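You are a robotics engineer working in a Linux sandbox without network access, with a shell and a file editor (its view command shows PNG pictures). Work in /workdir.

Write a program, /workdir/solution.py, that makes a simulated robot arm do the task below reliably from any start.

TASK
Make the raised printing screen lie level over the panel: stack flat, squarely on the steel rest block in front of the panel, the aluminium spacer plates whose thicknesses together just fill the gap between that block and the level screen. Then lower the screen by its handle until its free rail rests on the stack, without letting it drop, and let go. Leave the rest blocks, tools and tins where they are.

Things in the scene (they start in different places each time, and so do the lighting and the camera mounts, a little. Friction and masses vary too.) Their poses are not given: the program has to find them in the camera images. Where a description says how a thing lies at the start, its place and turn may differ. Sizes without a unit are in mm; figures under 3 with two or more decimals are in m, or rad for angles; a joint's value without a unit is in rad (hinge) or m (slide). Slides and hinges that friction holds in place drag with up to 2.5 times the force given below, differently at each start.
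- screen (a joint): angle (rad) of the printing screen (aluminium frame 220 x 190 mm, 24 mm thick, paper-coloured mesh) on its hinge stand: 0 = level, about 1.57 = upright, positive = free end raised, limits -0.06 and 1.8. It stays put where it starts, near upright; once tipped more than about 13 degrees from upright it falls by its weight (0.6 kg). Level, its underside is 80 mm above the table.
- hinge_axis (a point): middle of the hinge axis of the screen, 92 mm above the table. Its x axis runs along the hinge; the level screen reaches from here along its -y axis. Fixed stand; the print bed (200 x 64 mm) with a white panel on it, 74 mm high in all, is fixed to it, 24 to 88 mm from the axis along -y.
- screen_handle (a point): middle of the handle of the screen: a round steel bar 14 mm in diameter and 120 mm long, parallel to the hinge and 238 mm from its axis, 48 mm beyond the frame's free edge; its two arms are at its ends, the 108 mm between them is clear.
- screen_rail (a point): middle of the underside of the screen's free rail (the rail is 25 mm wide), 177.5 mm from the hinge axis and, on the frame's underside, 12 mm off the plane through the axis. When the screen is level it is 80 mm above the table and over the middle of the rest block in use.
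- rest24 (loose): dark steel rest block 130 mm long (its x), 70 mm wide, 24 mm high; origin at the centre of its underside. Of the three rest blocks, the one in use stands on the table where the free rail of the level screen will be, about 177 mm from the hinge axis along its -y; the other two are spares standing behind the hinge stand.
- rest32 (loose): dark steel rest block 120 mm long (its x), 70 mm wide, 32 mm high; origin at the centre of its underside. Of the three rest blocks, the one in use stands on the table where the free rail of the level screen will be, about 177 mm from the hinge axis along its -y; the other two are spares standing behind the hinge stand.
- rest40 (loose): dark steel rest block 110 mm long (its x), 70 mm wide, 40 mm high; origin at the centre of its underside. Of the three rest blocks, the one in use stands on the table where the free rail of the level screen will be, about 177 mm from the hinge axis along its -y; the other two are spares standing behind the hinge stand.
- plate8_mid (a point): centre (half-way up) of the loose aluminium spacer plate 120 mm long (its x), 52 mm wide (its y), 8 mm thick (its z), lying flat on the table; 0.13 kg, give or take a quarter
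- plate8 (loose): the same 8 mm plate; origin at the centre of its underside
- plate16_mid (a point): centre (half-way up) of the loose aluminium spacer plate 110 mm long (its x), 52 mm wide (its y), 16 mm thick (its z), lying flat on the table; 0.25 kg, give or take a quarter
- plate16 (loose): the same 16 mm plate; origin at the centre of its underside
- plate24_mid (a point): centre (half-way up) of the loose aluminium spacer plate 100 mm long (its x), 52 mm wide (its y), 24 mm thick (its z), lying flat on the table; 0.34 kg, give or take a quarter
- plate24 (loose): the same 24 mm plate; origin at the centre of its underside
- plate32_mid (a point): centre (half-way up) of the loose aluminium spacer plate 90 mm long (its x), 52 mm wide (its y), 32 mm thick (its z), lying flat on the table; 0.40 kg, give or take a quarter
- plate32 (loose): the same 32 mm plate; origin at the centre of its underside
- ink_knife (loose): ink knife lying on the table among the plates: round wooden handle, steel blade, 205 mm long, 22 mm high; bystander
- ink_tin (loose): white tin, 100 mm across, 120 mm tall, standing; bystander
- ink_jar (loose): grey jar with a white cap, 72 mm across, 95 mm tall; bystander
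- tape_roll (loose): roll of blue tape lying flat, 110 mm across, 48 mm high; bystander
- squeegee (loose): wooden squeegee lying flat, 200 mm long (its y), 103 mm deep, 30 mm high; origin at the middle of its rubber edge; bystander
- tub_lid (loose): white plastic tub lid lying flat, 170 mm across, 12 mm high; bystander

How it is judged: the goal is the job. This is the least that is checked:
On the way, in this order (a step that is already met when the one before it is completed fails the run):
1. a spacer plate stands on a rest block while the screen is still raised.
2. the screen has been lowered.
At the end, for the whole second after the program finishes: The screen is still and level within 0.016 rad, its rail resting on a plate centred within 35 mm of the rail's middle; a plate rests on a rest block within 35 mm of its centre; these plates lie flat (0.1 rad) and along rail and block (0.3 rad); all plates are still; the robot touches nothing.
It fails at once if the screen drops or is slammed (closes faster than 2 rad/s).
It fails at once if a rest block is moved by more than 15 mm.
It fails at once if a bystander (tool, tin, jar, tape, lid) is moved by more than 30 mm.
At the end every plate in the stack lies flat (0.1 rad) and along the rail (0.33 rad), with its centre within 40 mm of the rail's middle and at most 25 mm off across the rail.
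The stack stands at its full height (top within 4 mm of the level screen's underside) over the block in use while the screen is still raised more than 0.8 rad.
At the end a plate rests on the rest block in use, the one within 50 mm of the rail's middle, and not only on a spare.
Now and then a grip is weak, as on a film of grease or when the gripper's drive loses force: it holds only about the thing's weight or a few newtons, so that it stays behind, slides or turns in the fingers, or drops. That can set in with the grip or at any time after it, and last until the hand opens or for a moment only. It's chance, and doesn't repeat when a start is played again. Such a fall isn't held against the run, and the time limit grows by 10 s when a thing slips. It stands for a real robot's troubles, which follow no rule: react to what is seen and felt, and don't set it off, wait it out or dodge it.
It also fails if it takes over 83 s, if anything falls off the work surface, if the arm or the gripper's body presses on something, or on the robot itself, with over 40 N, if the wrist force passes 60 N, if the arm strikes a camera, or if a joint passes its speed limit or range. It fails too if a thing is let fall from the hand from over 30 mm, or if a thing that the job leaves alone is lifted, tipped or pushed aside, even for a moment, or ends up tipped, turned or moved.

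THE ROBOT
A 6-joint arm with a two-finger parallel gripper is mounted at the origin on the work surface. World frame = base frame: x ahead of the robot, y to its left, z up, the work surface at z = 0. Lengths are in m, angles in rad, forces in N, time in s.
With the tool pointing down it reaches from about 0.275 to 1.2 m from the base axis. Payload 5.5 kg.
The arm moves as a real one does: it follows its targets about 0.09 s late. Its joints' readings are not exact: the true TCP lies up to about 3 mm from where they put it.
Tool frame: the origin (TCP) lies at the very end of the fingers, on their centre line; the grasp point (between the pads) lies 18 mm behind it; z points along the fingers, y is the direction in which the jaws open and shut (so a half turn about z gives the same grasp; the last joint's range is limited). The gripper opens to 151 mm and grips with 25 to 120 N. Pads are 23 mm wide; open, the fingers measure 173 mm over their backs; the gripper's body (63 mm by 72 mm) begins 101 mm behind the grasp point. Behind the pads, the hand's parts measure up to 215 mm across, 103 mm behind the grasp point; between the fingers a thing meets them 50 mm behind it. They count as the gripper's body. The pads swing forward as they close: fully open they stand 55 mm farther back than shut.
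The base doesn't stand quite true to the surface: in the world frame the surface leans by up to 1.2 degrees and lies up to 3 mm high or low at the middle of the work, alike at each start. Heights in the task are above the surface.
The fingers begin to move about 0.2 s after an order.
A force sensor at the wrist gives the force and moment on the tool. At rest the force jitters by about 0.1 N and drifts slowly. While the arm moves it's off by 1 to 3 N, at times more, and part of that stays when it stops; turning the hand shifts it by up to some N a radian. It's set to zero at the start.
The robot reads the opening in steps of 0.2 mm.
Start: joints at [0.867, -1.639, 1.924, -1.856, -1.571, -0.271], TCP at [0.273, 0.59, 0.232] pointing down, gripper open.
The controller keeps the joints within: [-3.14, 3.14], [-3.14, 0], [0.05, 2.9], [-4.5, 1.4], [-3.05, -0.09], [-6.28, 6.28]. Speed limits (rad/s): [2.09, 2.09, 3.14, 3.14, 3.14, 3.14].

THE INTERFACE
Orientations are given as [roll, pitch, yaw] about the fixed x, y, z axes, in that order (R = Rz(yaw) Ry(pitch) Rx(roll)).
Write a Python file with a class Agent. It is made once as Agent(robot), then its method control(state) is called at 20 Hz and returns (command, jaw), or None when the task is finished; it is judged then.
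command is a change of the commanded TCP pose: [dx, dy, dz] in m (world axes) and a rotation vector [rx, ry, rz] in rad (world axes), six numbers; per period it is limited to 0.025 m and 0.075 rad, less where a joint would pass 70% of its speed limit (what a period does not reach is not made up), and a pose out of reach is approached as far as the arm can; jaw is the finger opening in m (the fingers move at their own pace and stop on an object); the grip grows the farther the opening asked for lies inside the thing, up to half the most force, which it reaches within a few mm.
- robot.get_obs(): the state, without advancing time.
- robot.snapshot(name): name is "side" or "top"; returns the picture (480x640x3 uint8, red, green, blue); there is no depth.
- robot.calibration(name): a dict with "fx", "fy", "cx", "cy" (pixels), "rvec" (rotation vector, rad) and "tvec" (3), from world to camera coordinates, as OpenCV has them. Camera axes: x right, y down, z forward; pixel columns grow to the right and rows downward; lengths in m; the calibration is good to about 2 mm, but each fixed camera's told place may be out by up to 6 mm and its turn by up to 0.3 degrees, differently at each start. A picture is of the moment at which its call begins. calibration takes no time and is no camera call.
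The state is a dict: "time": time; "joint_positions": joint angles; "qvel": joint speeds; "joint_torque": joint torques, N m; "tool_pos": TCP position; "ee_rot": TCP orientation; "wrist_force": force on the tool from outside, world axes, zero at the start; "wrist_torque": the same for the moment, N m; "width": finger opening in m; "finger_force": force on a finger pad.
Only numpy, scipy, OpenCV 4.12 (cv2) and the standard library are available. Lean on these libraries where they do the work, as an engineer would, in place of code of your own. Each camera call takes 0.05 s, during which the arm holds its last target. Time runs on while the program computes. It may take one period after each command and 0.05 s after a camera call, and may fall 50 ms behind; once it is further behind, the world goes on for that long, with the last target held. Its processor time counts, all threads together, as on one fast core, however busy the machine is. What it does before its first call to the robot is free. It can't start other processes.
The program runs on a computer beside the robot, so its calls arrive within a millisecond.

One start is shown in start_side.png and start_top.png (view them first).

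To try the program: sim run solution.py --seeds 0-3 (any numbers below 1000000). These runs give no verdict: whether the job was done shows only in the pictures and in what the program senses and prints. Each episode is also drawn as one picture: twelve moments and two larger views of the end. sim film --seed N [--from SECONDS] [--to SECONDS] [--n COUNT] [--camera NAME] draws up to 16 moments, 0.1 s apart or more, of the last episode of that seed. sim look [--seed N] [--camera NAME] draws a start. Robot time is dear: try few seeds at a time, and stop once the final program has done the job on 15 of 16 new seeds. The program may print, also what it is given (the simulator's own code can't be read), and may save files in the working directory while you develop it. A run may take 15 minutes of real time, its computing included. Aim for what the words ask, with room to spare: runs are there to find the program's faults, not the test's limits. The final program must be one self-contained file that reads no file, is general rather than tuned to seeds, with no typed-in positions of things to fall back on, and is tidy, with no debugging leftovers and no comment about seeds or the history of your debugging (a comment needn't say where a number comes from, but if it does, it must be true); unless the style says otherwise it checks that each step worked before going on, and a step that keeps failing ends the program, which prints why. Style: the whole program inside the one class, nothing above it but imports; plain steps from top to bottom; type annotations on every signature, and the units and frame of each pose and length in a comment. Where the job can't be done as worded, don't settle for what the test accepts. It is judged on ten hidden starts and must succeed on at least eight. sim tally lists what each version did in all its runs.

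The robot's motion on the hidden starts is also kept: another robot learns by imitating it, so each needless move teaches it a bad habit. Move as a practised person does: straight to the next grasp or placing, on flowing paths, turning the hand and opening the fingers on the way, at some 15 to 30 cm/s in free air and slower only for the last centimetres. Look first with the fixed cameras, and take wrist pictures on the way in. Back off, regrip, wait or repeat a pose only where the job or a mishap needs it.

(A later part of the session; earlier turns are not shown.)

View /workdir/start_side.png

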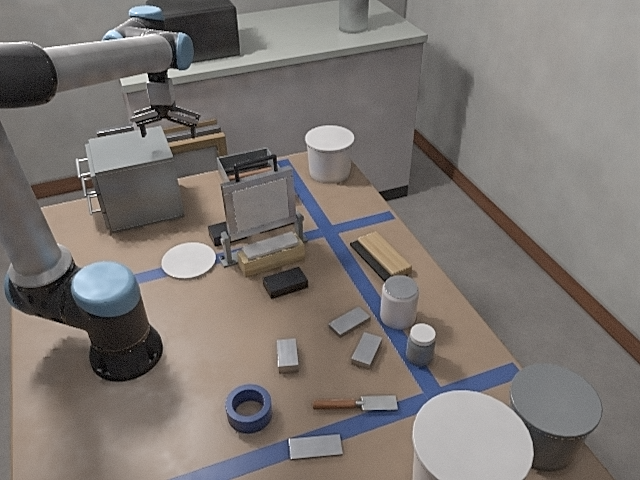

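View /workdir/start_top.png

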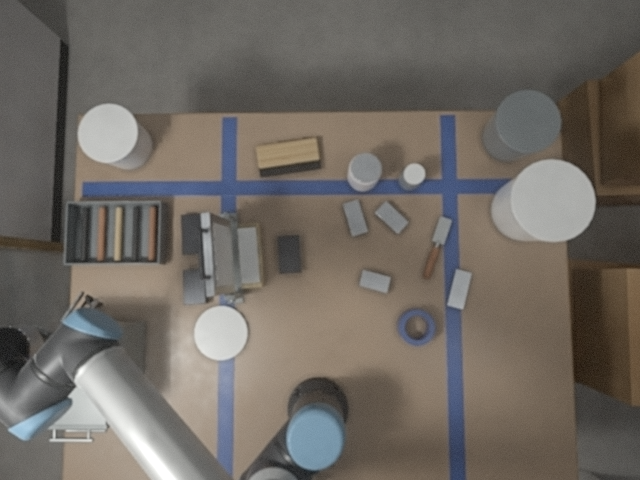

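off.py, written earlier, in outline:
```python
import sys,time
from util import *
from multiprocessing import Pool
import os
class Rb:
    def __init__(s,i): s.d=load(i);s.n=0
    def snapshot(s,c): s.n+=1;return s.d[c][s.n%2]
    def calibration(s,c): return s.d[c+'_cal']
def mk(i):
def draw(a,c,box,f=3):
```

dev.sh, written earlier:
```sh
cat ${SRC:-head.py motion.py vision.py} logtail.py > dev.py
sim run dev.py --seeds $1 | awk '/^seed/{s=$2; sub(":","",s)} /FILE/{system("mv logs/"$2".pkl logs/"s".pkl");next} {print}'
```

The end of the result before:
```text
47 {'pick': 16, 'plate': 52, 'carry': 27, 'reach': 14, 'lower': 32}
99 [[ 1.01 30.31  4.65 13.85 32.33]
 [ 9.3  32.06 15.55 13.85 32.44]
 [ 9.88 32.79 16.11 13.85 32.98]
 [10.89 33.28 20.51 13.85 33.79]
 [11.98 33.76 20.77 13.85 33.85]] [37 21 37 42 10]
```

```bash
cd /workdir; cat > solution.py <<'E'
from itertools import combinations, product
from typing import Any, Callable, Generator, Iterator, Optional, Sequence

import cv2
import numpy as np
from scipy.interpolate import interp1d
from scipy.ndimage import gaussian_filter1d
from scipy.optimize import least_squares, linear_sum_assignment
from scipy.spatial.distance import cdist
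from scipy.spatial.transform import Rotation, Slerp


class Agent:
    """Stacks spacer plates on the rest block, then lowers the printing screen onto them.

    Lengths are in m, angles in rad, forces in N. Unless a comment says otherwise, every place, pose and
    attitude is in the table frame: the world frame tipped and raised so that the work surface is z = 0.
    A "pose" is (x, y, yaw) of a thing lying flat. The "stand" is (x, y, yaw) of the hinge axis' middle,
    followed by the screen's angle. Plates and blocks are named by their thickness in mm.
    """

    # The work surface in the world frame, as probed with the fingertips:
    # its point under the base (m), and the rotation from table to world axes.
    SURFACE = np.array([0.0, 0.0, 0.0059])
    LEAN = Rotation.from_rotvec([-0.0132, 0.0127, 0.0])

    # Length, width and height (m), in each thing's own frame.
    PLATES = {8: (0.120, 0.052, 0.008), 16: (0.110, 0.052, 0.016),
              24: (0.100, 0.052, 0.024), 32: (0.090, 0.052, 0.032)}
    BLOCKS = {24: (0.130, 0.070, 0.024), 32: (0.120, 0.070, 0.032), 40: (0.110, 0.070, 0.040)}
    BLADE = (0.085, 0.042, 0.010)
    # Radius of the top, greatest radius and height (m) of the tin, the jar and the tape.
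    ROUND_THINGS = ((0.048, 0.050, 0.120), (0.032, 0.036, 0.095), (0.055, 0.055, 0.048))

    LEVEL_MM = 80            # underside of the level screen above the table, mm
    HINGE_Z = 0.092          # hinge axis above the table, m
    RAIL_RADIUS = 0.1775     # hinge axis to the middle of the free rail, m
    HANDLE_RADIUS = 0.238    # hinge axis to the handle, m
    HANDLE_DIAMETER = 0.014  # m
    FOOT_RADIUS = 0.095      # the robot's own round foot, m

    # The part of the table that is searched: its near right corner (x, y in m), cell size (m) and cell counts.
    MAP_CORNER = np.array([0.09, -0.63])
    MAP_CELL = 0.003
    MAP_SHAPE = (285, 330)

    # The hand; its lengths are in the tool frame.
    LINK = 0.080             # the fingers swing on links this long, m
    TIP_HEIGHTS = {8: 0.003, 16: 0.004, 24: 0.008, 32: 0.010}  # fingertips above a held plate's underside, m
    HANDLE_DEPTH = 0.021     # the handle is held this far behind the fingertips, m
    HANDLE_SLANT = 0.7       # the fingers meet the handle this far off the screen's plane, rad

    PERIOD = 0.05            # s
    SPEED = 0.28             # in free air, m/s
    CREEP = 0.014            # when feeling for contact, m/s
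    ACCELERATION = 0.9       # m/s^2
    TURN_RATE = 1.1          # rad/s

    Command = tuple[np.ndarray, float]  # change of the TCP pose (m, rad, world axes) and jaw opening (m)

    def __init__(self, robot: Any) -> None:
        self.robot = robot
        self.cameras = {name: self.read_camera(name) for name in ("top", "side")}
        self.camera_error = {name: np.zeros(6) for name in self.cameras}  # turn (rad, camera axes) and shift (m)
        self.pictures: dict[str, np.ndarray] = {}
        self.stack: list[int] = []  # the plates on the block, lowest first
        self.sense(robot.get_obs())
        # The TCP's place (m) and attitude and the jaw's opening (m), as last commanded.
        self.target, self.attitude, self.jaw = self.tcp, self.tcp_attitude, self.width
        self.steps = self.job()

    def control(self, state: dict[str, Any]) -> Optional[Command]:
        """The job's next command, or None once it is done or a step has failed for good."""
        self.sense(state)
        try:
            return next(self.steps, None)
        except RuntimeError as reason:
            print(f"Stopped: {reason}.")
            return None

    def sense(self, state: dict[str, Any]) -> None:
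        """Keeps the readings: TCP place (m) and attitude, wrist force (N), opening (m) and pad force (N)."""
        self.tcp = self.LEAN.inv().apply(state["tool_pos"] - self.SURFACE)
        self.tcp_attitude = self.LEAN.inv() * Rotation.from_euler("xyz", state["ee_rot"])
        self.force = self.LEAN.inv().apply(state["wrist_force"])
        self.width, self.pad_force = state["width"], state["finger_force"]

    # ------------------------------------------------------------------ the job

    def job(self) -> Iterator[Command]:
        """Look, stack plates until the gap is filled, take the handle, lower the screen, let go."""
        self.survey()

        just_looked = False
        for _ in range(9):
            if self.stack_top() < self.LEVEL_MM:
                plate = self.choose_plate()
                went_well = yield from self.stack_plate(plate, self.plates.pop(plate), 0.0)
            elif (yield from self.reach_handle(check_stack=not just_looked)):
                break
            else:
                plate, went_well = self.stack.pop(), False
            just_looked = not went_well
            if not went_well:
                yield from self.recover(plate)
        else:
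            raise RuntimeError("the stack could not be finished")

        if not (yield from self.grip(self.HANDLE_DIAMETER, 0.002)):
            raise RuntimeError("the handle could not be gripped")
        height = yield from self.lower_screen()

        yield from self.open_to(0.036)
        yield from self.travel([self.target + self.attitude.apply([0, 0, -0.07])], self.attitude)
        if abs(height) > 0.005:
            raise RuntimeError(f"the handle came to rest {1000 * height:+.1f} mm off level")
        print(f"Done: plates {self.stack} on block {self.block}, handle at rest {1000 * height:+.1f} mm from level.")

    def survey(self) -> None:
        """Finds everything, and trues the cameras on the robot's foot and on what they both see."""
        self.take_pictures(("top", "side"), 2)
        self.fit(lambda _, eye: self.foot_outline(eye), np.zeros(0), (6.0, 3.0, 1.5), free_cameras=True)
        plates = self.find_plates(list(self.PLATES))
        stand, block_pose = self.find_stand()

        def scene(values: np.ndarray, eye: np.ndarray) -> np.ndarray:
            boxes = [self.box_outline(self.PLATES[plate], pose, eye)
                     for plate, pose in zip(plates, values[4:].reshape(-1, 3))]
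            return np.concatenate([self.foot_outline(eye), self.bed_outline(values[:3]),
                                   self.screen_outline(values[:4], eye), *boxes])

        values = self.fit(scene, np.concatenate([stand, *plates.values()]), (2.0, 1.5), free_cameras=True)
        self.stand, self.plates = values[:4], dict(zip(plates, values[4:].reshape(-1, 3)))
        if self.match(lambda eye: self.screen_outline(self.stand, eye)) < 0.25:
            raise RuntimeError("the raised screen was not found")
        self.block, self.block_pose = self.identify_block(block_pose)
        self.obstacles = self.find_obstacles()

    def stack_top(self) -> int:
        """The height of the block and the plates on it, mm."""
        return self.block + sum(self.stack)

    def stack_plate(self, plate: int, pose: np.ndarray, base: float) -> Generator[Command, None, bool]:
        """Moves a plate from `pose` on height `base` (m) onto the stack. True if it was set down as expected."""
        grasp = self.plan_grasp(plate, pose, base)
        shift, span = grasp["shift"], grasp["span"]

        # A half turn changes neither grasp nor plate, so the hand picks within a quarter turn of the block.
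        yaw = self.block_pose[2] + self.least_turn(pose[2] + grasp["turn"] - self.block_pose[2])
        swing = self.least_turn(self.block_pose[2] - pose[2])
        held_at = np.array([shift, 0, self.TIP_HEIGHTS[plate] - self.pad_setback(span)])  # TCP, m, plate's frame
        pick = self.placed(held_at, pose) + [0, 0, base]
        place = self.placed(held_at, (*self.block_pose[:2], pose[2] + swing)) + [0, 0, self.stack_top() / 1000]

        # Pick it up and carry it over. If it stays behind at the lift, it is still right under the hand.
        self.jaw = grasp["opening"]
        approach = self.arch(pick, plate)
        for _ in range(3):
            yield from self.travel(approach, self.pointing_down(yaw), last=(0.02, 0.09))
            if not (yield from self.grip(span, 0.0025 + abs(shift) / 20)):  # firmer when held off centre
                print(f"No grip on the {plate} mm plate.")
                return False
            if (yield from self.carry(plate, place, self.pointing_down(yaw + swing))):
                break
            print(f"The {plate} mm plate slipped out.")
            if np.linalg.norm(self.tcp - pick) > 0.04:
                return False
            yield from self.open_to(grasp["opening"])
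            approach = [pick]
        else:
            return False
        surprise = 1000 * (self.tcp[2] - place[2])  # mm
        yield from self.open_to(span + 0.016)

        # A late landing means a lower block than it looked. A slightly early one means the plate sank
        # in the fingers; a much earlier one could be that or a taller block, and needs a look.
        lower = [block for block in self.BLOCKS if block < self.block and abs(block - self.block - surprise) < 2.5]
        if lower:
            print(f"By touch the block is the {lower[0]} mm one.")
            self.block = lower[0]
        elif not -2.5 < surprise < 5.5:
            print(f"The {plate} mm plate landed {surprise:+.1f} mm from the expected height.")
            return False
        self.stack.append(plate)
        return True

    def carry(self, plate: int, place: np.ndarray, attitude: Rotation) -> Generator[Command, None, bool]:
        """Takes the TCP towards `place` (m) until the held plate lands. False if the plate is lost."""
        hover = 0.005 if self.stack or self.block == max(self.BLOCKS) else 0.010  # m; the block may be a taller one
        way = self.plan_way(self.arch(place + [0, 0, hover], plate), attitude, (0.012, 0.05), self.CREEP)
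        way += [(place + [0, 0, height], attitude) for height in np.arange(hover, -0.02, -self.CREEP * self.PERIOD)[1:]]
        free = [self.force[2]]  # upward wrist force while the plate hangs free, N
        for step in way:
            if self.hand_is_empty():
                return False
            # Above the expected height a light touch is the low end of a tilted plate, which is pressed level.
            push, above = self.force[2] - np.median(free[-8:]), self.tcp[2] - place[2]
            if np.linalg.norm(self.tcp[:2] - place[:2]) < 0.01 and push > (2.0 if above < 0.001 else 10.0):
                yield self.aim(np.append(self.target[:2], self.tcp[2]), self.attitude)
                return True
            if push < 2.0 or above > 0.025:
                free.append(self.force[2])
            yield self.aim(*step)
        raise RuntimeError("nothing was felt where the stack should be")

    def recover(self, plate: int) -> Iterator[Command]:
        """After a mishap with a plate: clears the view, finds the plate again and sets the stack right."""
        for _ in range(3):
            yield from self.stand_aside()
            self.take_pictures(("top", "side"), 2)
            self.plates = self.find_plates([other for other in self.PLATES if other not in self.stack])
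            found = self.find_on_stack(plate)
            if found is None:
                if plate not in self.plates:
                    print(f"The {plate} mm plate is not seen lying flat; going on without it.")
                return
            self.block, pose = found
            self.plates.pop(plate, None)
            if self.is_square(pose):
                self.stack.append(plate)
                return
            if (yield from self.stack_plate(plate, pose, self.stack_top() / 1000)):
                return
        raise RuntimeError(f"the {plate} mm plate could not be set squarely on the stack")

    def stand_aside(self) -> Iterator[Command]:
        """Lets go and draws the hand back towards the base, where it hides nothing from the cameras."""
        if self.pad_force > 0:
            yield from self.open_to(self.width + 0.016)
        aside = np.append(0.31 * self.block_pose[:2] / np.linalg.norm(self.block_pose[:2]), 0.12)  # m
        yield from self.travel(self.arch(aside, None)[:-1], self.pointing_down(self.attitude.as_euler("xyz")[2]))

    def reach_handle(self, check_stack: bool) -> Generator[Command, None, bool]:
        """Goes up and over to the handle. False if a look at the stack on the way shows it askew."""
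        grip, attitude = self.on_handle(self.stand[3], np.zeros(2))
        behind = grip + attitude.apply([0, 0, -0.095])  # m, back along the fingers
        over = self.placed(np.array([0, -0.13, behind[2] + 0.01]), self.stand)  # m, in front of the raised screen
        for step in self.plan_way([self.target + [0, 0, 0.09], over, behind, grip], attitude, (0.025, 0.09)):
            if self.tcp[2] > 0.09:  # clear of the stack
                self.jaw = 0.06
            if check_stack and self.tcp[2] > 0.25:  # clear of the camera's view of it
                check_stack = False
                if not self.top_plate_is_square():
                    print("The top plate is not where it should be.")
                    return False
            yield self.aim(*step)
        return True

    def lower_screen(self) -> Generator[Command, None, float]:
        """Swings the screen down until its rail lands. Returns the handle's height above level (m)."""
        creep = 0.04  # rad/s
        angle, rate, give, force_at_grip = self.stand[3], 0.0, np.zeros(2), self.force
        free = []  # upward wrist force just before the landing, N
        while angle > -0.04:
            if self.hand_is_empty():
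                raise RuntimeError("the handle slipped out of the fingers")
            if angle < 0.03:
                free.append(self.force[2])
                if self.force[2] - np.median(free) > 3:
                    height = (self.tcp - self.tcp_attitude.apply([0, 0, self.HANDLE_DEPTH]))[2] - self.HINGE_Z
                    yield self.aim(*self.on_handle(angle + 4 * creep * self.PERIOD, give))  # takes back the arm's lag
                    return float(height)

            # Yield to any pull along the hinge or the radius, beyond what the sensor's drift explains.
            origin, *axes = self.on_screen((*self.stand[:3], angle), np.array([[0, 0, 0], [1, 0, 0], [0, 1, 0]]))
            pull = (axes - origin) @ (self.force - force_at_grip)
            give = np.clip(give + 3e-5 * (pull - np.clip(pull, -3, 3)), -0.008, 0.008)
            rate = min(rate + 2.0 * self.PERIOD, 0.8, np.sqrt(creep ** 2 + 2.4 * max(angle - 0.022, 0)))  # rad/s
            angle -= rate * self.PERIOD
            yield self.aim(*self.on_handle(angle, give))
        raise RuntimeError("the rail did not land on the stack")

    # ------------------------------------------------------------------ arm and fingers

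    def aim(self, place: np.ndarray, attitude: Rotation) -> Command:
        """The command that takes the TCP's target to this place (m) and attitude. It must be sent."""
        change = self.LEAN.apply([place - self.target, (attitude * self.attitude.inv()).as_rotvec()])
        self.target, self.attitude = place, attitude
        return change.ravel(), self.jaw

    def travel(self, waypoints: Sequence[np.ndarray], attitude: Rotation,
               last: tuple[float, float] = (0.0, 0.0)) -> Iterator[Command]:
        """Follows the way through waypoints (m) to its end; see `plan_way`."""
        for step in self.plan_way(waypoints, attitude, last):
            yield self.aim(*step)

    def grip(self, span: float, squeeze: float) -> Generator[Command, None, bool]:
        """Closes on a thing `span` (m) wide, asking for `squeeze` (m) less, and again if the grip feels weak."""
        for _ in range(3):
            self.jaw = span - squeeze
            for _ in range(24):
                before = self.width
                yield self.aim(self.target, self.attitude)
                if self.width < span + 0.003 and abs(self.width - before) < 0.0005:
                    break
            if self.hand_is_empty() or self.width > span + 0.003:
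                return False
            if self.pad_force > 12:
                return True
            print("The grip is weak.")
            yield from self.open_to(span + 0.016)
        return False

    def open_to(self, opening: float) -> Iterator[Command]:
        """Opens the fingers to `opening` (m), and waits until they are nearly there."""
        self.jaw = opening
        for _ in range(30):
            if self.width > opening - 0.008:
                return
            yield self.aim(self.target, self.attitude)
        raise RuntimeError("the fingers did not open")

    def hand_is_empty(self) -> bool:
        """Whether the fingers have reached the opening asked for and feel nothing."""
        return self.pad_force < 0.3 and self.width < self.jaw + 0.001

    def pad_setback(self, opening: float) -> float:
        """How far (m) the fingertips stand behind the TCP at an opening (m)."""
        return self.LINK - np.sqrt(self.LINK ** 2 - (opening / 2) ** 2)

    # ------------------------------------------------------------------ planning

    def choose_plate(self) -> int:
        """The next plate of the handiest set that just fills what is left of the gap."""
        gap = self.LEVEL_MM - self.stack_top()  # mm
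        sets = [plates for count in (1, 2, 3) for plates in combinations(sorted(self.plates), count)
                if sum(plates) == gap]
        if not sets:
            raise RuntimeError(f"the plates seen lying flat, {sorted(self.plates)} mm, cannot fill the {gap} mm gap")
        costs = {plate: self.plan_grasp(plate, pose, 0.0)["cost"] for plate, pose in self.plates.items()}
        best = min(sets, key=lambda plates: sum(costs[plate] + 6 + 2 * (plate == 8) for plate in plates))
        return min(best, key=lambda plate: costs[plate] > 4)  # the longest goes lowest, unless it is hemmed in

    def plan_grasp(self, plate: int, pose: np.ndarray, base: float) -> dict[str, float]:
        """The grasp with most room on a plate whose underside is at height `base` (m).

        Gives its cost, its shift along the plate, the span gripped and the opening (m), and the hand's
        turn from the plate's yaw (rad). Across the middle, with room on both sides, costs nothing.
        """
        length, width, _ = self.PLATES[plate]
        near = self.things_around(plate)
        near = near[(np.linalg.norm(near[:, :2] - pose[:2], axis=1) < 0.14) & (near[:, 2] > base)]
        ways = [(0.0, width, shift) for shift in np.linspace(-0.03, 0.03, 13)]
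        if plate > 8:  # the thinnest is too low to take by its ends
            ways.append((np.pi / 2, length, 0.0))
        grasps = []
        for (turn, span, shift), margin in product(ways, (0.012, 0.009, 0.006)):
            opening = span + 2 * margin
            hand = (*self.placed(np.array([shift, 0, 0]), pose)[:2], pose[2] + turn)
            # Tall things meet the fingers' links, low ones only their tips (footprints in m, tool frame).
            room = np.where(near[:, 2] > base + 0.035, self.box_distance(near, hand, (0.040, opening + 0.064)),
                            self.box_distance(near, hand, (0.025, opening + 0.024))).min(initial=0.012)
            cost = ((0.012 - room) / 0.004) ** 2 + ((0.012 - margin) / 0.004) ** 2 + (shift / 0.015) ** 2 + 3 * turn
            grasps.append({"cost": cost, "shift": shift, "span": span, "opening": opening, "turn": turn})
        return min(grasps, key=lambda grasp: grasp["cost"])

    def things_around(self, plate: Optional[int]) -> np.ndarray:
        """Points (x, y, height in m) on everything but this plate and those on the stack."""
        return np.concatenate([self.obstacles] + [self.box_points(self.PLATES[other], pose)
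                                                  for other, pose in self.plates.items() if other != plate])

    def on_handle(self, angle: float, give: np.ndarray) -> tuple[np.ndarray, Rotation]:
        """The TCP's place (m) and attitude that hold the handle at a screen angle (rad).

        The hand turns with the screen, slanted so that one finger ends up under the bar. `give` is
        how far the hand has yielded along the hinge and away from it (m).
        """
        bar = self.on_screen((*self.stand[:3], angle), np.array([give[0], self.HANDLE_RADIUS + give[1], 0]))
        hinge_axis = np.array([np.cos(self.stand[2]), np.sin(self.stand[2]), 0])
        tilt = Rotation.from_rotvec((np.pi / 2 - angle - self.HANDLE_SLANT) * hinge_axis)
        attitude = tilt * self.pointing_down(self.stand[2])
        return bar + attitude.apply([0, 0, self.HANDLE_DEPTH]), attitude

    def arch(self, goal: np.ndarray, plate: Optional[int]) -> list[np.ndarray]:
        """Waypoints (m) up, across and down to `goal`, over everything near the way but the plate being moved."""
        start = self.target
        stack = self.box_points((*self.PLATES[8][:2], self.stack_top() / 1000), self.block_pose)
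        things = np.concatenate([self.things_around(plate), stack])
        near = cdist(things[:, :2], np.linspace(start[:2], goal[:2], 30)).min(axis=1) < 0.085
        height = max(things[near, 2].max(initial=0.04) + 0.045, goal[2] + 0.035)

        # From behind the hinge, the way leads over the raised screen.
        behind = self.seen_from(np.array([start, goal]), self.stand)[:, 1]
        if behind[0] > 0:
            shares = np.clip((behind[0] - np.array([0.16, -0.14])) / (behind[0] - behind[1]), 0, 1)
            over = [np.append((start + share * (goal - start))[:2], self.HINGE_Z + self.HANDLE_RADIUS + 0.055)
                    for share in shares]
            return over + [np.append(goal[:2], height + 0.04), goal]
        return [np.append(start[:2], max(height, start[2])), np.append(goal[:2], height), goal]

    def plan_way(self, waypoints: Sequence[np.ndarray], attitude: Rotation, last: tuple[float, float],
                 end_speed: float = 0.0) -> list[tuple[np.ndarray, Rotation]]:
        """The TCP's place (m) and attitude for each period, flowing through waypoints (m) and turning to `attitude`.

        Over the final `last[0]` m the speed is at most `last[1]` m/s, and it ends at `end_speed` m/s.
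        """
        # Round the corners, and lay points along the curve about a millimetre apart.
        corners = np.array([self.target, *waypoints])
        corners = corners[np.append(True, np.linalg.norm(np.diff(corners, axis=0), axis=1) > 1e-6)]
        if len(corners) == 1:
            return []
        pieces, share = [corners[:1]], np.linspace(0, 1, 25)[:, None]
        for before, corner, after in zip(corners, corners[1:], corners[2:]):
            entry, leave = (corner + (end - corner) * min(0.49, 0.06 / np.linalg.norm(end - corner))
                            for end in (before, after))
            pieces.append((1 - share) ** 2 * entry + 2 * share * (1 - share) * corner + share ** 2 * leave)
        curve = np.concatenate(pieces + [corners[-1:]])
        reached = np.append(0, np.cumsum(np.linalg.norm(np.diff(curve, axis=0), axis=1)))
        along, step = np.linspace(0, reached[-1], int(reached[-1] / 0.001) + 3, retstep=True)
        path = interp1d(reached, curve, axis=0)(along)

        # The hand turns between the first rise and the last descent, where it is clear of things.
        first, final = (min(max(0.55 * rise, rise - 0.05), 0.4 * along[-1])
                        for rise in abs(np.diff(corners[:, 2])[[0, -1]]))
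        turned = gaussian_filter1d(np.interp(along, [first, along[-1] - final], [0, 1]), 10, mode="nearest")
        turned = np.clip((turned - turned[0]) / (turned[-1] - turned[0]), 0, 1)

        # Go as fast as the bends, the turning and the acceleration allow.
        turning = np.gradient(turned, step) * (attitude * self.attitude.inv()).magnitude()  # rad/m
        bends = gaussian_filter1d(np.gradient(np.gradient(path, step, axis=0), step, axis=0), 3, axis=0)  # 1/m
        speed = np.min([np.sqrt(self.ACCELERATION / (np.linalg.norm(bends, axis=1) + 1e-6)),
                        self.TURN_RATE / (turning + 1e-6),
                        np.where(along > along[-1] - last[0], last[1], self.SPEED)], axis=0)
        speed[0], speed[-1] = 0.0, end_speed
        gain = 2 * self.ACCELERATION * along
        speed = np.sqrt(np.minimum(np.minimum.accumulate(speed ** 2 - gain) + gain,
                                   np.minimum.accumulate((speed ** 2 + gain)[::-1])[::-1] - gain))
        times = np.append(0, np.cumsum(2 * step / (speed[:-1] + speed[1:])))

        ticks = np.linspace(0, times[-1], int(times[-1] / self.PERIOD) + 2)[1:]
        attitudes = Slerp([0, 1], Rotation.concatenate([self.attitude, attitude]))(np.interp(ticks, times, turned))
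        return list(zip(interp1d(times, path, axis=0)(ticks), attitudes))

    # ------------------------------------------------------------------ finding things

    def find_plates(self, wanted: Sequence[int]) -> dict[int, np.ndarray]:
        """Poses of those wanted plates that are seen lying flat on the table."""
        guesses = self.find_rectangles([self.PLATES[plate] for plate in wanted], 0.02, len(wanted) + 3)
        fits = [[self.fit_box(self.PLATES[plate], guess) for guess in guesses] for plate in wanted]
        scores = np.array([[score for score, _ in row] for row in fits])
        return {wanted[row]: fits[row][column][1]
                for row, column in zip(*linear_sum_assignment(scores, maximize=True)) if scores[row, column] > 0.53}

    def find_stand(self) -> tuple[np.ndarray, np.ndarray]:
        """The stand, and the rough pose of the one block that has the print bed behind it."""
        def bed_match(hinge: np.ndarray, slack: float) -> float:
            return self.match(lambda _: self.bed_outline(hinge), slack)

        options = []
        for block in self.find_rectangles(list(self.BLOCKS.values()), 0.03, 16):
            for yaw, along, across in product((block[2], block[2] - np.pi), (-0.012, 0, 0.012), (-0.006, 0.006)):
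                x, y, _ = self.placed(np.array([along, self.RAIL_RADIUS + across, 0]), (*block[:2], yaw))
                options.append((np.array([x, y, yaw]), block))
        options.sort(key=lambda option: -bed_match(option[0], 2.0))
        options = [(self.fit(lambda trial, _: self.bed_outline(trial), hinge, (4.0, 2.0)), block)
                   for hinge, block in options[:10]]
        hinge, block = max(options, key=lambda option: bed_match(option[0], 0.7))

        # At the right angle the edges fit, the handle is dark and the frame's free edge is light (m, screen's frame).
        handle = np.array([*product(np.linspace(-0.055, 0.055, 12), (self.HANDLE_RADIUS,), (0,)),
                           *product((-0.058, 0.058), np.linspace(0.2, 0.23, 4), (0,))])
        free_edge = np.array(list(product((-0.1, -0.09, -0.08, 0.08, 0.09, 0.1), (0.19,), (-0.007, 0, 0.007))))

        def likeness(stand: np.ndarray) -> float:
            dark, light = (np.mean([np.log(self.colours(name, self.on_screen(stand, points)[None]) + 20)
                                    for name in self.pictures]) for points in (handle, free_edge))
            return self.match(lambda eye: self.screen_outline(stand, eye), 1.0) + 0.5 * (light - dark)

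        stand = max((np.append(hinge, angle) for angle in np.arange(1.32, 1.81, 0.01)), key=likeness)
        return stand, np.append(block[:2], hinge[2])

    def identify_block(self, guess: np.ndarray) -> tuple[int, np.ndarray]:
        """Which block stands near the pose `guess`, and its pose. Its ends must be grey, unlike its shadow."""
        options = []
        for (block, size), shift in product(self.BLOCKS.items(), (-0.008, 0, 0.008)):
            score, pose = self.fit_box(size, np.append(self.placed(np.array([shift, 0, 0]), guess)[:2], guess[2]))
            along = (size[0] / 2 - 0.005) * np.array([-1, -0.5, 0.5, 1])  # m, block's frame
            strips = np.array(list(product(along, np.linspace(-0.02, 0.02, 7), size[2:]))).reshape(4, -1, 3)
            warmth = self.warmth(self.colours("top", self.placed(strips, pose))).mean(axis=1)
            options.append((score - 3 * (warmth[[0, 3]].max() - warmth[1:3].mean()), block, pose))
        return max(options, key=lambda option: option[0])[1:]

    def find_obstacles(self) -> np.ndarray:
        """Points (x, y, height in m) on the block in use, the knife, the tin, the jar and the tape."""
        blade = self.find_knife()
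        handle = np.append(self.placed(np.array([-0.105, 0, 0]), blade)[:2], blade[2])
        points = [self.box_points(self.BLADE, blade), self.box_points((0.12, 0.022, 0.022), handle),
                  self.box_points(self.BLOCKS[self.block], self.block_pose)]
        for top_radius, radius, height in self.ROUND_THINGS:
            centre = np.append(self.find_disc(top_radius, height), height)
            points.append(centre + radius * self.circle(np.linspace(0, 2 * np.pi, 80)))
        return np.concatenate(points)

    def find_knife(self) -> np.ndarray:
        """The pose of the knife's blade: the grey rectangle with a wooden handle towards its -x."""
        # The handle's two flanks, and strips beside and along it (m, blade's frame).
        flanks = np.array([[(x, y, 0.011) for x in (-0.16, -0.06)] for y in (-0.011, 0.011)])
        strips = np.array([[(x, y, 0.015) for x in np.linspace(-0.15, -0.07, 9)] for y in (-0.022, 0, 0.022)])

        def outline(pose: np.ndarray, eye: np.ndarray) -> np.ndarray:
            return np.concatenate([self.box_outline(self.BLADE, pose, eye), self.placed(self.split(flanks, 4), pose)])

        def wood(pose: np.ndarray) -> float:
            right, middle, left = self.warmth(self.colours("top", self.placed(strips, pose)))
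            return float(np.mean(middle - np.maximum(left, right).clip(min=0.1)))

        guesses = [blade + [0, 0, flip + turn] for blade in self.find_rectangles([self.BLADE], 0.01, 8)
                   for flip, turn in product((0, np.pi), (-0.08, 0, 0.08))]
        return self.fit(outline, max(guesses, key=wood), (3.0, 1.5))

    def find_on_stack(self, plate: int) -> Optional[tuple[int, np.ndarray]]:
        """If the plate lies flat on the stack: the block that its height there implies, and the plate's pose."""
        size = self.PLATES[plate]
        guesses = [guess for guess in self.find_rectangles([size], self.stack_top() / 1000 + size[2], 10)
                   if np.linalg.norm(guess[:2] - self.block_pose[:2]) < 0.06]
        best = max(0.5, self.fit_box(size, self.plates[plate])[0] if plate in self.plates else 0.0)
        found = None
        for guess, block in product(guesses, self.BLOCKS):
            score, pose = self.fit_box(size, guess, (block + sum(self.stack)) / 1000)
            if score > best:
                best, found = score, (block, pose)
        return found

    def top_plate_is_square(self) -> bool:
        """Whether one side picture shows the last plate squarely on the full stack."""
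        self.take_pictures(("side",), 1)
        size = self.PLATES[self.stack[-1]]
        score, pose = self.fit_box(size, self.block_pose, self.LEVEL_MM / 1000 - size[2])
        return score > 0.35 and self.is_square(pose)

    def is_square(self, pose: np.ndarray) -> bool:
        """Whether a plate at this pose lies squarely over the block."""
        along, across, _ = self.seen_from(np.append(pose[:2], 0), self.block_pose)  # m, block's frame
        return abs(along) < 0.012 and abs(across) < 0.008 and abs(self.least_turn(pose[2] - self.block_pose[2])) < 0.1

    def find_rectangles(self, sizes: Sequence[Sequence[float]], height: float, count: int) -> list[np.ndarray]:
        """Rough poses of the best grey rectangles with one of the sizes (m), their tops near `height` (m)."""
        colour = self.picture_map("top", height)
        grey = np.clip(1.2 - abs(self.warmth(colour) + 0.01) / 0.11, 0, 1)
        layers = np.dstack([np.log(colour.mean(axis=2) + 20), grey])

        def facing_edges(image: np.ndarray, axis: int, spans: Sequence[float]) -> np.ndarray:
            step = np.roll(image, 1, axis) - np.roll(image, -1, axis)
            falling, rising = (np.clip(1.5 * abs(step[..., 0]) + sign * step[..., 1], 0, 0.7) for sign in (1, -1))
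            return np.max([np.roll(falling, -half, axis) * np.roll(rising, half, axis)
                           for half in (round((span / 2 - 0.0005) / self.MAP_CELL) for span in spans)], axis=0)

        # For each yaw, turn the map and look for grey cells with an edge on all four sides.
        rows, columns = self.MAP_SHAPE
        side = int(np.hypot(rows, columns))
        best, best_yaw = np.zeros(self.MAP_SHAPE), np.zeros(self.MAP_SHAPE)
        for yaw in np.linspace(0, np.pi, 30, endpoint=False):
            warp = cv2.getRotationMatrix2D((columns / 2, rows / 2), -np.degrees(yaw), 1)
            warp[:, 2] += (side - columns) / 2, (side - rows) / 2
            turned = cv2.warpAffine(layers, warp, (side, side), borderMode=cv2.BORDER_REPLICATE)
            score = (cv2.blur(turned[..., 1], (13, 27)) * facing_edges(cv2.blur(turned, (3, 27)), 1, [sizes[0][1]])
                     * facing_edges(cv2.blur(turned, (13, 3)), 0, [size[0] for size in sizes]))
            score = cv2.warpAffine(score, warp, (columns, rows), flags=cv2.INTER_LINEAR | cv2.WARP_INVERSE_MAP)
            best_yaw[score > best] = yaw
            best = np.maximum(best, score)

        poses = []
        for _ in range(count):
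            column, row = cv2.minMaxLoc(best)[3]
            poses.append(np.append(self.MAP_CORNER + self.MAP_CELL * np.array([row, column]), best_yaw[row, column]))
            cv2.circle(best, (column, row), 15, 0, -1)
        return poses

    def find_disc(self, radius: float, height: float) -> np.ndarray:
        """The centre (x, y in m) of the round top with this radius and height (m) that the cameras see best."""
        # Directions are doubled, as complex numbers, so that light-on-dark and dark-on-light edges vote alike.
        x, y = self.MAP_CELL * (np.indices((45, 45)) - 22)
        ring = np.exp(-0.5 * ((np.hypot(x, y) - radius) / 0.003) ** 2 + 2j * np.arctan2(y, x))
        votes = np.zeros(self.MAP_SHAPE)
        for name in self.pictures:
            along_x, along_y = np.gradient(self.picture_map(name, height), axis=(0, 1))
            edge = np.sum((along_x + 1j * along_y) ** 2, axis=2)
            edge /= abs(edge) + 50
            votes += cv2.filter2D(edge.real, -1, ring.real) + cv2.filter2D(edge.imag, -1, ring.imag)
        return self.MAP_CORNER + self.MAP_CELL * np.array(cv2.minMaxLoc(votes)[3][::-1])

    # ------------------------------------------------------------------ fitting outlines to the pictures
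    # An outline is an array of short edges (edge, end, xyz in m) as seen from a lens at `eye` (m).

    def fit_box(self, size: Sequence[float], guess: np.ndarray, base: float = 0.0) -> tuple[float, np.ndarray]:
        """How well (0 to 1) a box of this size (m) fits near the pose `guess` on height `base` (m), and its pose."""
        pose = self.fit(lambda trial, eye: self.box_outline(size, trial, eye, base), guess, (3.0, 1.5))
        return self.match(lambda eye: self.box_outline(size, pose, eye, base)), pose

    def fit(self, outline: Callable[[np.ndarray, np.ndarray], np.ndarray], guess: np.ndarray,
            reaches: Sequence[float], free_cameras: bool = False) -> np.ndarray:
        """Refines the values (m, rad) that place an outline, and if asked the cameras' mounting errors.

        Each round looks for the picture's edges within the next of the `reaches` (px).
        """
        count, freed = len(guess), list(self.pictures) if free_cameras else []
        spread = np.tile([0.002] * 3 + [0.0035] * 3, len(freed))  # of the mounting errors, rad and m
        values = np.concatenate([guess] + [self.camera_error[name] for name in freed])

        def errors(trial: np.ndarray) -> dict[str, np.ndarray]:
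            return {**self.camera_error, **dict(zip(freed, trial[count:].reshape(-1, 6)))}

        def misses(step: np.ndarray) -> np.ndarray:
            trial = values + step
            rows = [0.5 * trial[count:] / spread, 10 * (trial[:count] - guess)]
            for name, (found, normal, clear) in edges.items():
                middles = outline(trial[:count], self.cameras[name]["eye"]).mean(axis=1)
                rows.append(clear * np.sum((self.project(name, middles, errors(trial)[name]) - found) * normal, axis=1))
            return np.concatenate(rows)

        for reach in reaches:
            edges = {name: self.find_edges(name, outline(values[:count], self.cameras[name]["eye"]), reach)
                     for name in self.pictures}
            values = values + least_squares(misses, np.zeros(len(values)), loss="soft_l1", f_scale=reach / 3,
                                            x_scale=0.02, ftol=0.01).x
            self.camera_error = errors(values)
        return values[:count]

    def match(self, outline: Callable[[np.ndarray], np.ndarray], slack: float = 0.7) -> float:
        """The share (0 to 1) of an outline that lies within about `slack` (px) of a clear edge."""
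        scores = []
        for name in self.pictures:
            edges = outline(self.cameras[name]["eye"])
            found, _, clear = self.find_edges(name, edges, 2.0)
            miss = np.linalg.norm(found - self.project(name, edges).mean(axis=1), axis=1)
            scores.append(np.mean(clear * np.exp(-0.5 * (miss / slack) ** 2)))
        return float(np.mean(scores))

    def find_edges(self, name: str, outline: np.ndarray, reach: float) -> tuple[np.ndarray, np.ndarray, np.ndarray]:
        """For each edge: the picture's edge (px) within `reach` (px), its normal, and how clear it is (0 to 1)."""
        ends = self.project(name, outline)
        middle, along = ends.mean(axis=1), ends[:, 1] - ends[:, 0]
        normal = along[:, ::-1] * [1, -1] / np.linalg.norm(along, axis=1, keepdims=True)
        steps = np.arange(-reach - 1, reach + 1.01, 0.25)
        grid = (middle[:, None, None] + steps[:, None, None] * normal[:, None, None]
                + np.linspace(-0.4, 0.4, 5)[:, None] * along[:, None, None])
        colour = self.sample(name, grid.reshape(len(ends), -1, 2)).reshape(len(ends), -1, 5, 3).mean(axis=2)
        look = np.dstack([colour.mean(axis=2), 300 * self.warmth(colour)])
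        contrast, steps = np.linalg.norm(look[:, 6:] - look[:, :-6], axis=2), steps[3:-3]
        best = np.argmax(contrast * np.exp(-0.5 * (steps / (1.5 * reach)) ** 2), axis=1)
        peak = contrast[np.arange(len(ends)), best]
        return middle + steps[best, None] * normal, normal, peak ** 2 / (peak ** 2 + 15 ** 2)

    def box_outline(self, size: Sequence[float], pose: np.ndarray, eye: np.ndarray, base: float = 0.0) -> np.ndarray:
        """The top face, and for a dark block also the silhouette, with its underside at height `base` (m)."""
        lines = self.placed(self.top_corners(size)[[[0, 1], [1, 2], [2, 3], [3, 0]]] + [0, 0, base], pose)
        if size in self.BLOCKS.values():
            middles, silhouette = lines.mean(axis=1)[:, :2], lines.copy()
            silhouette[np.sum((middles - pose[:2]) * (eye[:2] - middles), axis=1) > 0, :, 2] = base
            lines = np.concatenate([lines, silhouette])
        return self.split(lines, 3)

    def foot_outline(self, eye: np.ndarray) -> np.ndarray:
        """The side of the robot's foot that faces the lens."""
        rim = self.FOOT_RADIUS * self.circle(np.arctan2(eye[1], eye[0]) + np.linspace(-1.3, 1.3, 17))
        return np.stack([rim[:-1], rim[1:]], axis=1)

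    def bed_outline(self, hinge: np.ndarray) -> np.ndarray:
        """The panel's top face and the print bed's foot and ends, for a hinge pose."""
        # Corners in m, in the hinge's frame on the table.
        panel = np.array(list(product((-0.085, 0.085), (-0.084, -0.028), (0.074,))))
        bed = np.array(list(product((-0.100, 0.100), (-0.088, -0.024), (0, 0.062))))
        lines = np.concatenate([panel[[[0, 1], [2, 3], [0, 2], [1, 3]]], bed[[[0, 4], [1, 3], [5, 7]]]])
        return self.placed(self.split(lines, 4), hinge)

    def screen_outline(self, stand: np.ndarray, eye: np.ndarray) -> np.ndarray:
        """The frame's underside and free edge, the mesh, and both flanks of the handle."""
        # Corners in m, in the screen's frame.
        frame = self.on_screen(stand, np.array(list(product((-0.110, 0.110), (0.0, 0.190), (-0.012, 0.012)))))
        mesh = self.on_screen(stand, np.array(list(product((-0.085, 0.085), (0.025, 0.165), (-0.012,)))))
        bar = self.on_screen(stand, np.array([[-0.060, self.HANDLE_RADIUS, 0], [0.060, self.HANDLE_RADIUS, 0]]))
        flank = np.cross(bar[1] - bar[0], eye - bar[0])
        flank *= self.HANDLE_DIAMETER / 2 / np.linalg.norm(flank)
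        return np.concatenate([self.split(frame[[[0, 2], [4, 6], [0, 4], [2, 6], [3, 7]]], 5),
                               self.split(frame[[[2, 3], [6, 7]]], 2),
                               self.split(mesh[[[0, 1], [2, 3], [0, 2], [1, 3]]], 3),
                               self.split(np.array([bar + flank, bar - flank]), 5)])

    # ------------------------------------------------------------------ cameras

    def read_camera(self, name: str) -> dict[str, np.ndarray]:
        """Focal lengths and centre (px), table-to-camera rotation, and the lens' place (m)."""
        told = self.robot.calibration(name)
        turn = Rotation.from_rotvec(told["rvec"])
        eye = self.LEAN.inv().apply(-turn.inv().apply(told["tvec"]) - self.SURFACE)
        return {"focal": np.array([told["fx"], told["fy"]]), "centre": np.array([told["cx"], told["cy"]]),
                "turn": (turn * self.LEAN).as_matrix(), "eye": eye}

    def take_pictures(self, names: Sequence[str], count: int) -> None:
        """Keeps the mean of some pictures from each named camera, and forgets all others."""
        self.pictures = {name: np.mean([self.robot.snapshot(name) for _ in range(count)], axis=0, dtype=np.float32)
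                         for name in names}

    def project(self, name: str, points: np.ndarray, error: Optional[np.ndarray] = None) -> np.ndarray:
        """Pixels of points (m), allowing for the camera's mounting error, or for a trial `error`."""
        camera = self.cameras[name]
        error = self.camera_error[name] if error is None else error
        seen = (points - camera["eye"] - error[3:]) @ (cv2.Rodrigues(error[:3])[0] @ camera["turn"]).T
        return seen[..., :2] / seen[..., 2:] * camera["focal"] + camera["centre"]

    def sample(self, name: str, pixels: np.ndarray) -> np.ndarray:
        """Colours of the kept picture at a 2D array of pixel positions."""
        return cv2.remap(self.pictures[name], pixels.astype(np.float32), None, cv2.INTER_LINEAR,
                         borderMode=cv2.BORDER_REPLICATE)

    def colours(self, name: str, points: np.ndarray) -> np.ndarray:
        """Colours of the kept picture at a 2D array of points (m)."""
        return self.sample(name, self.project(name, points))

    def picture_map(self, name: str, height: float) -> np.ndarray:
        """A camera's picture laid on the map's cells at a height (m)."""
        cells = self.MAP_CORNER + self.MAP_CELL * np.moveaxis(np.indices(self.MAP_SHAPE), 0, -1)
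        return cv2.GaussianBlur(self.colours(name, np.dstack([cells, np.full(self.MAP_SHAPE, height)])), (0, 0), 0.7)

    @staticmethod
    def warmth(colour: np.ndarray) -> np.ndarray:
        """About 0 for metal, 0.14 for the brown table, and negative for blue, in light or shade."""
        return (colour[..., 0] - colour[..., 2]) / (colour.sum(axis=-1) + 20)

    # ------------------------------------------------------------------ geometry

    @staticmethod
    def placed(points: np.ndarray, pose: Sequence[float]) -> np.ndarray:
        """Takes points (m) from the frame of a thing at `pose` to the table frame."""
        cos, sin = np.cos(pose[2]), np.sin(pose[2])
        return points @ np.array([[cos, sin, 0], [-sin, cos, 0], [0, 0, 1]]) + [pose[0], pose[1], 0]

    def seen_from(self, points: np.ndarray, pose: Sequence[float]) -> np.ndarray:
        """Takes points (m) from the table frame to the frame of a thing at `pose`."""
        return self.placed(points - [pose[0], pose[1], 0], (0, 0, -pose[2]))

    def on_screen(self, stand: Sequence[float], points: np.ndarray) -> np.ndarray:
        """Takes points (m) from the screen's frame (along the hinge, out from it, up when level) to the table frame."""
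        cos, sin = np.cos(stand[3]), np.sin(stand[3])
        return self.placed(points @ np.array([[1, 0, 0], [0, -cos, sin], [0, sin, cos]]) + [0, 0, self.HINGE_Z], stand)

    @staticmethod
    def top_corners(size: Sequence[float]) -> np.ndarray:
        """The corners (m, its own frame) of the top of a box of this size (m)."""
        return np.array([[1, 1, 2], [-1, 1, 2], [-1, -1, 2], [1, -1, 2]]) * np.array(size) / 2

    def box_points(self, size: Sequence[float], pose: np.ndarray) -> np.ndarray:
        """Points (x, y, height in m) around the top of a box of this size (m) that stands on the table."""
        corners = self.top_corners(size)
        return self.placed(np.linspace(corners, np.roll(corners, 1, axis=0), 25).reshape(-1, 3), pose)

    def box_distance(self, points: np.ndarray, pose: Sequence[float], size: Sequence[float]) -> np.ndarray:
        """How far (m) points (m) lie outside the footprint of a rectangle of this size (m); negative inside."""
        beyond = abs(self.seen_from(points, pose)[:, :2]) - np.array(size[:2]) / 2
        return np.linalg.norm(np.maximum(beyond, 0), axis=1) + np.minimum(beyond.max(axis=1), 0)

    @staticmethod
    def split(lines: np.ndarray, pieces: int) -> np.ndarray:
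        """Cuts lines (line, end, xyz in m) into short edges, leaving out the corners."""
        cuts = np.linspace(0.08, 0.92, pieces + 1)
        shares = np.stack([cuts[:-1], cuts[1:]], axis=1)[None, :, :, None]
        return (lines[:, None, :1] * (1 - shares) + lines[:, None, 1:] * shares).reshape(-1, 2, 3)

    @staticmethod
    def circle(angles: np.ndarray) -> np.ndarray:
        """Level unit vectors at these angles (rad) from the x axis."""
        return np.column_stack([np.cos(angles), np.sin(angles), np.zeros_like(angles)])

    @staticmethod
    def pointing_down(yaw: float) -> Rotation:
        """The tool's attitude with the fingers down and its x axis at `yaw` (rad)."""
        return Rotation.from_euler("xyz", [np.pi, 0, yaw])

    @staticmethod
    def least_turn(angle: float) -> float:
        """The smallest turn (rad) that equals `angle` but for half turns."""
        return (angle + np.pi / 2) % np.pi - np.pi / 2
E
awk 'length>120' solution.py; export OMP_NUM_THREADS=1; cat > off3.py <<'E'
import off
from off import *
import solution
Old=off.A
def f(i):
    off.A=Old;o=mk(i);off.A=solution.Agent;a=mk(i);a.stack=[]
    return [o.block==a.block,abs(o.stand-a.stand).max()*1e3,abs(o.block_pose-a.block_pose).max()*1e3,len(a.plates),max(abs(o.plates[k]-a.plates[k]).max() for k in a.plates)*1e3,abs(o.obstacles-a.obstacles).max()*1e3,a.match(lambda e:a.screen_outline(a.stand,e)),a.T,a.choose_plate()]
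r=np.array(Pool(4).map(f,range(48)));print(r.min(0),r.max(0))
E
python3 off3.py; SRC="solution.py inj.py" bash dev.sh 2,6,7 | grep -v drawn
```

```text
[1.   0.   0.   4.   0.   0.   0.43 1.33 8.  ] [ 1.    0.    0.    4.    0.    0.    0.68  1.51 32.  ]
seed 2: ran (29.87 s, 2.07 s of it while the program computed)
  peaks (forces smoothed over 0.04 s; joint_speed as a share of its limit): {'wrist_N': 11.69, 'joint_speed': 0.39}
  printed:
    INJECT 1 0.165 [ 0.584 -0.157  0.07 ]
    The 16 mm plate slipped out.
    Done: plates [8, 32] on block 40, handle at rest -1.2 mm from level.
seed 6: ran (31.68 s, 2.13 s of it while the program computed)
  peaks (forces smoothed over 0.04 s; joint_speed as a share of its limit): {'wrist_N': 19.21, 'joint_speed': 0.42}
  printed:
    INJECT 0 0.539 [ 0.388 -0.471  0.   ]
    The 16 mm plate slipped out.
    Done: plates [16, 24] on block 40, handle at rest -1.3 mm from level.
seed 7: ran (29.15 s, 2.0 s of it while the program computed)
  peaks (forces smoothed over 0.04 s; joint_speed as a share of its limit): {'wrist_N': 16.73, 'joint_speed': 0.41}
  printed:
    INJECT 3 0.076 [ 0.488 -0.014  0.101]
    The 24 mm plate slipped out.
    Done: plates [16, 24] on block 40, handle at rest -0.9 mm from level.
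3 run
```

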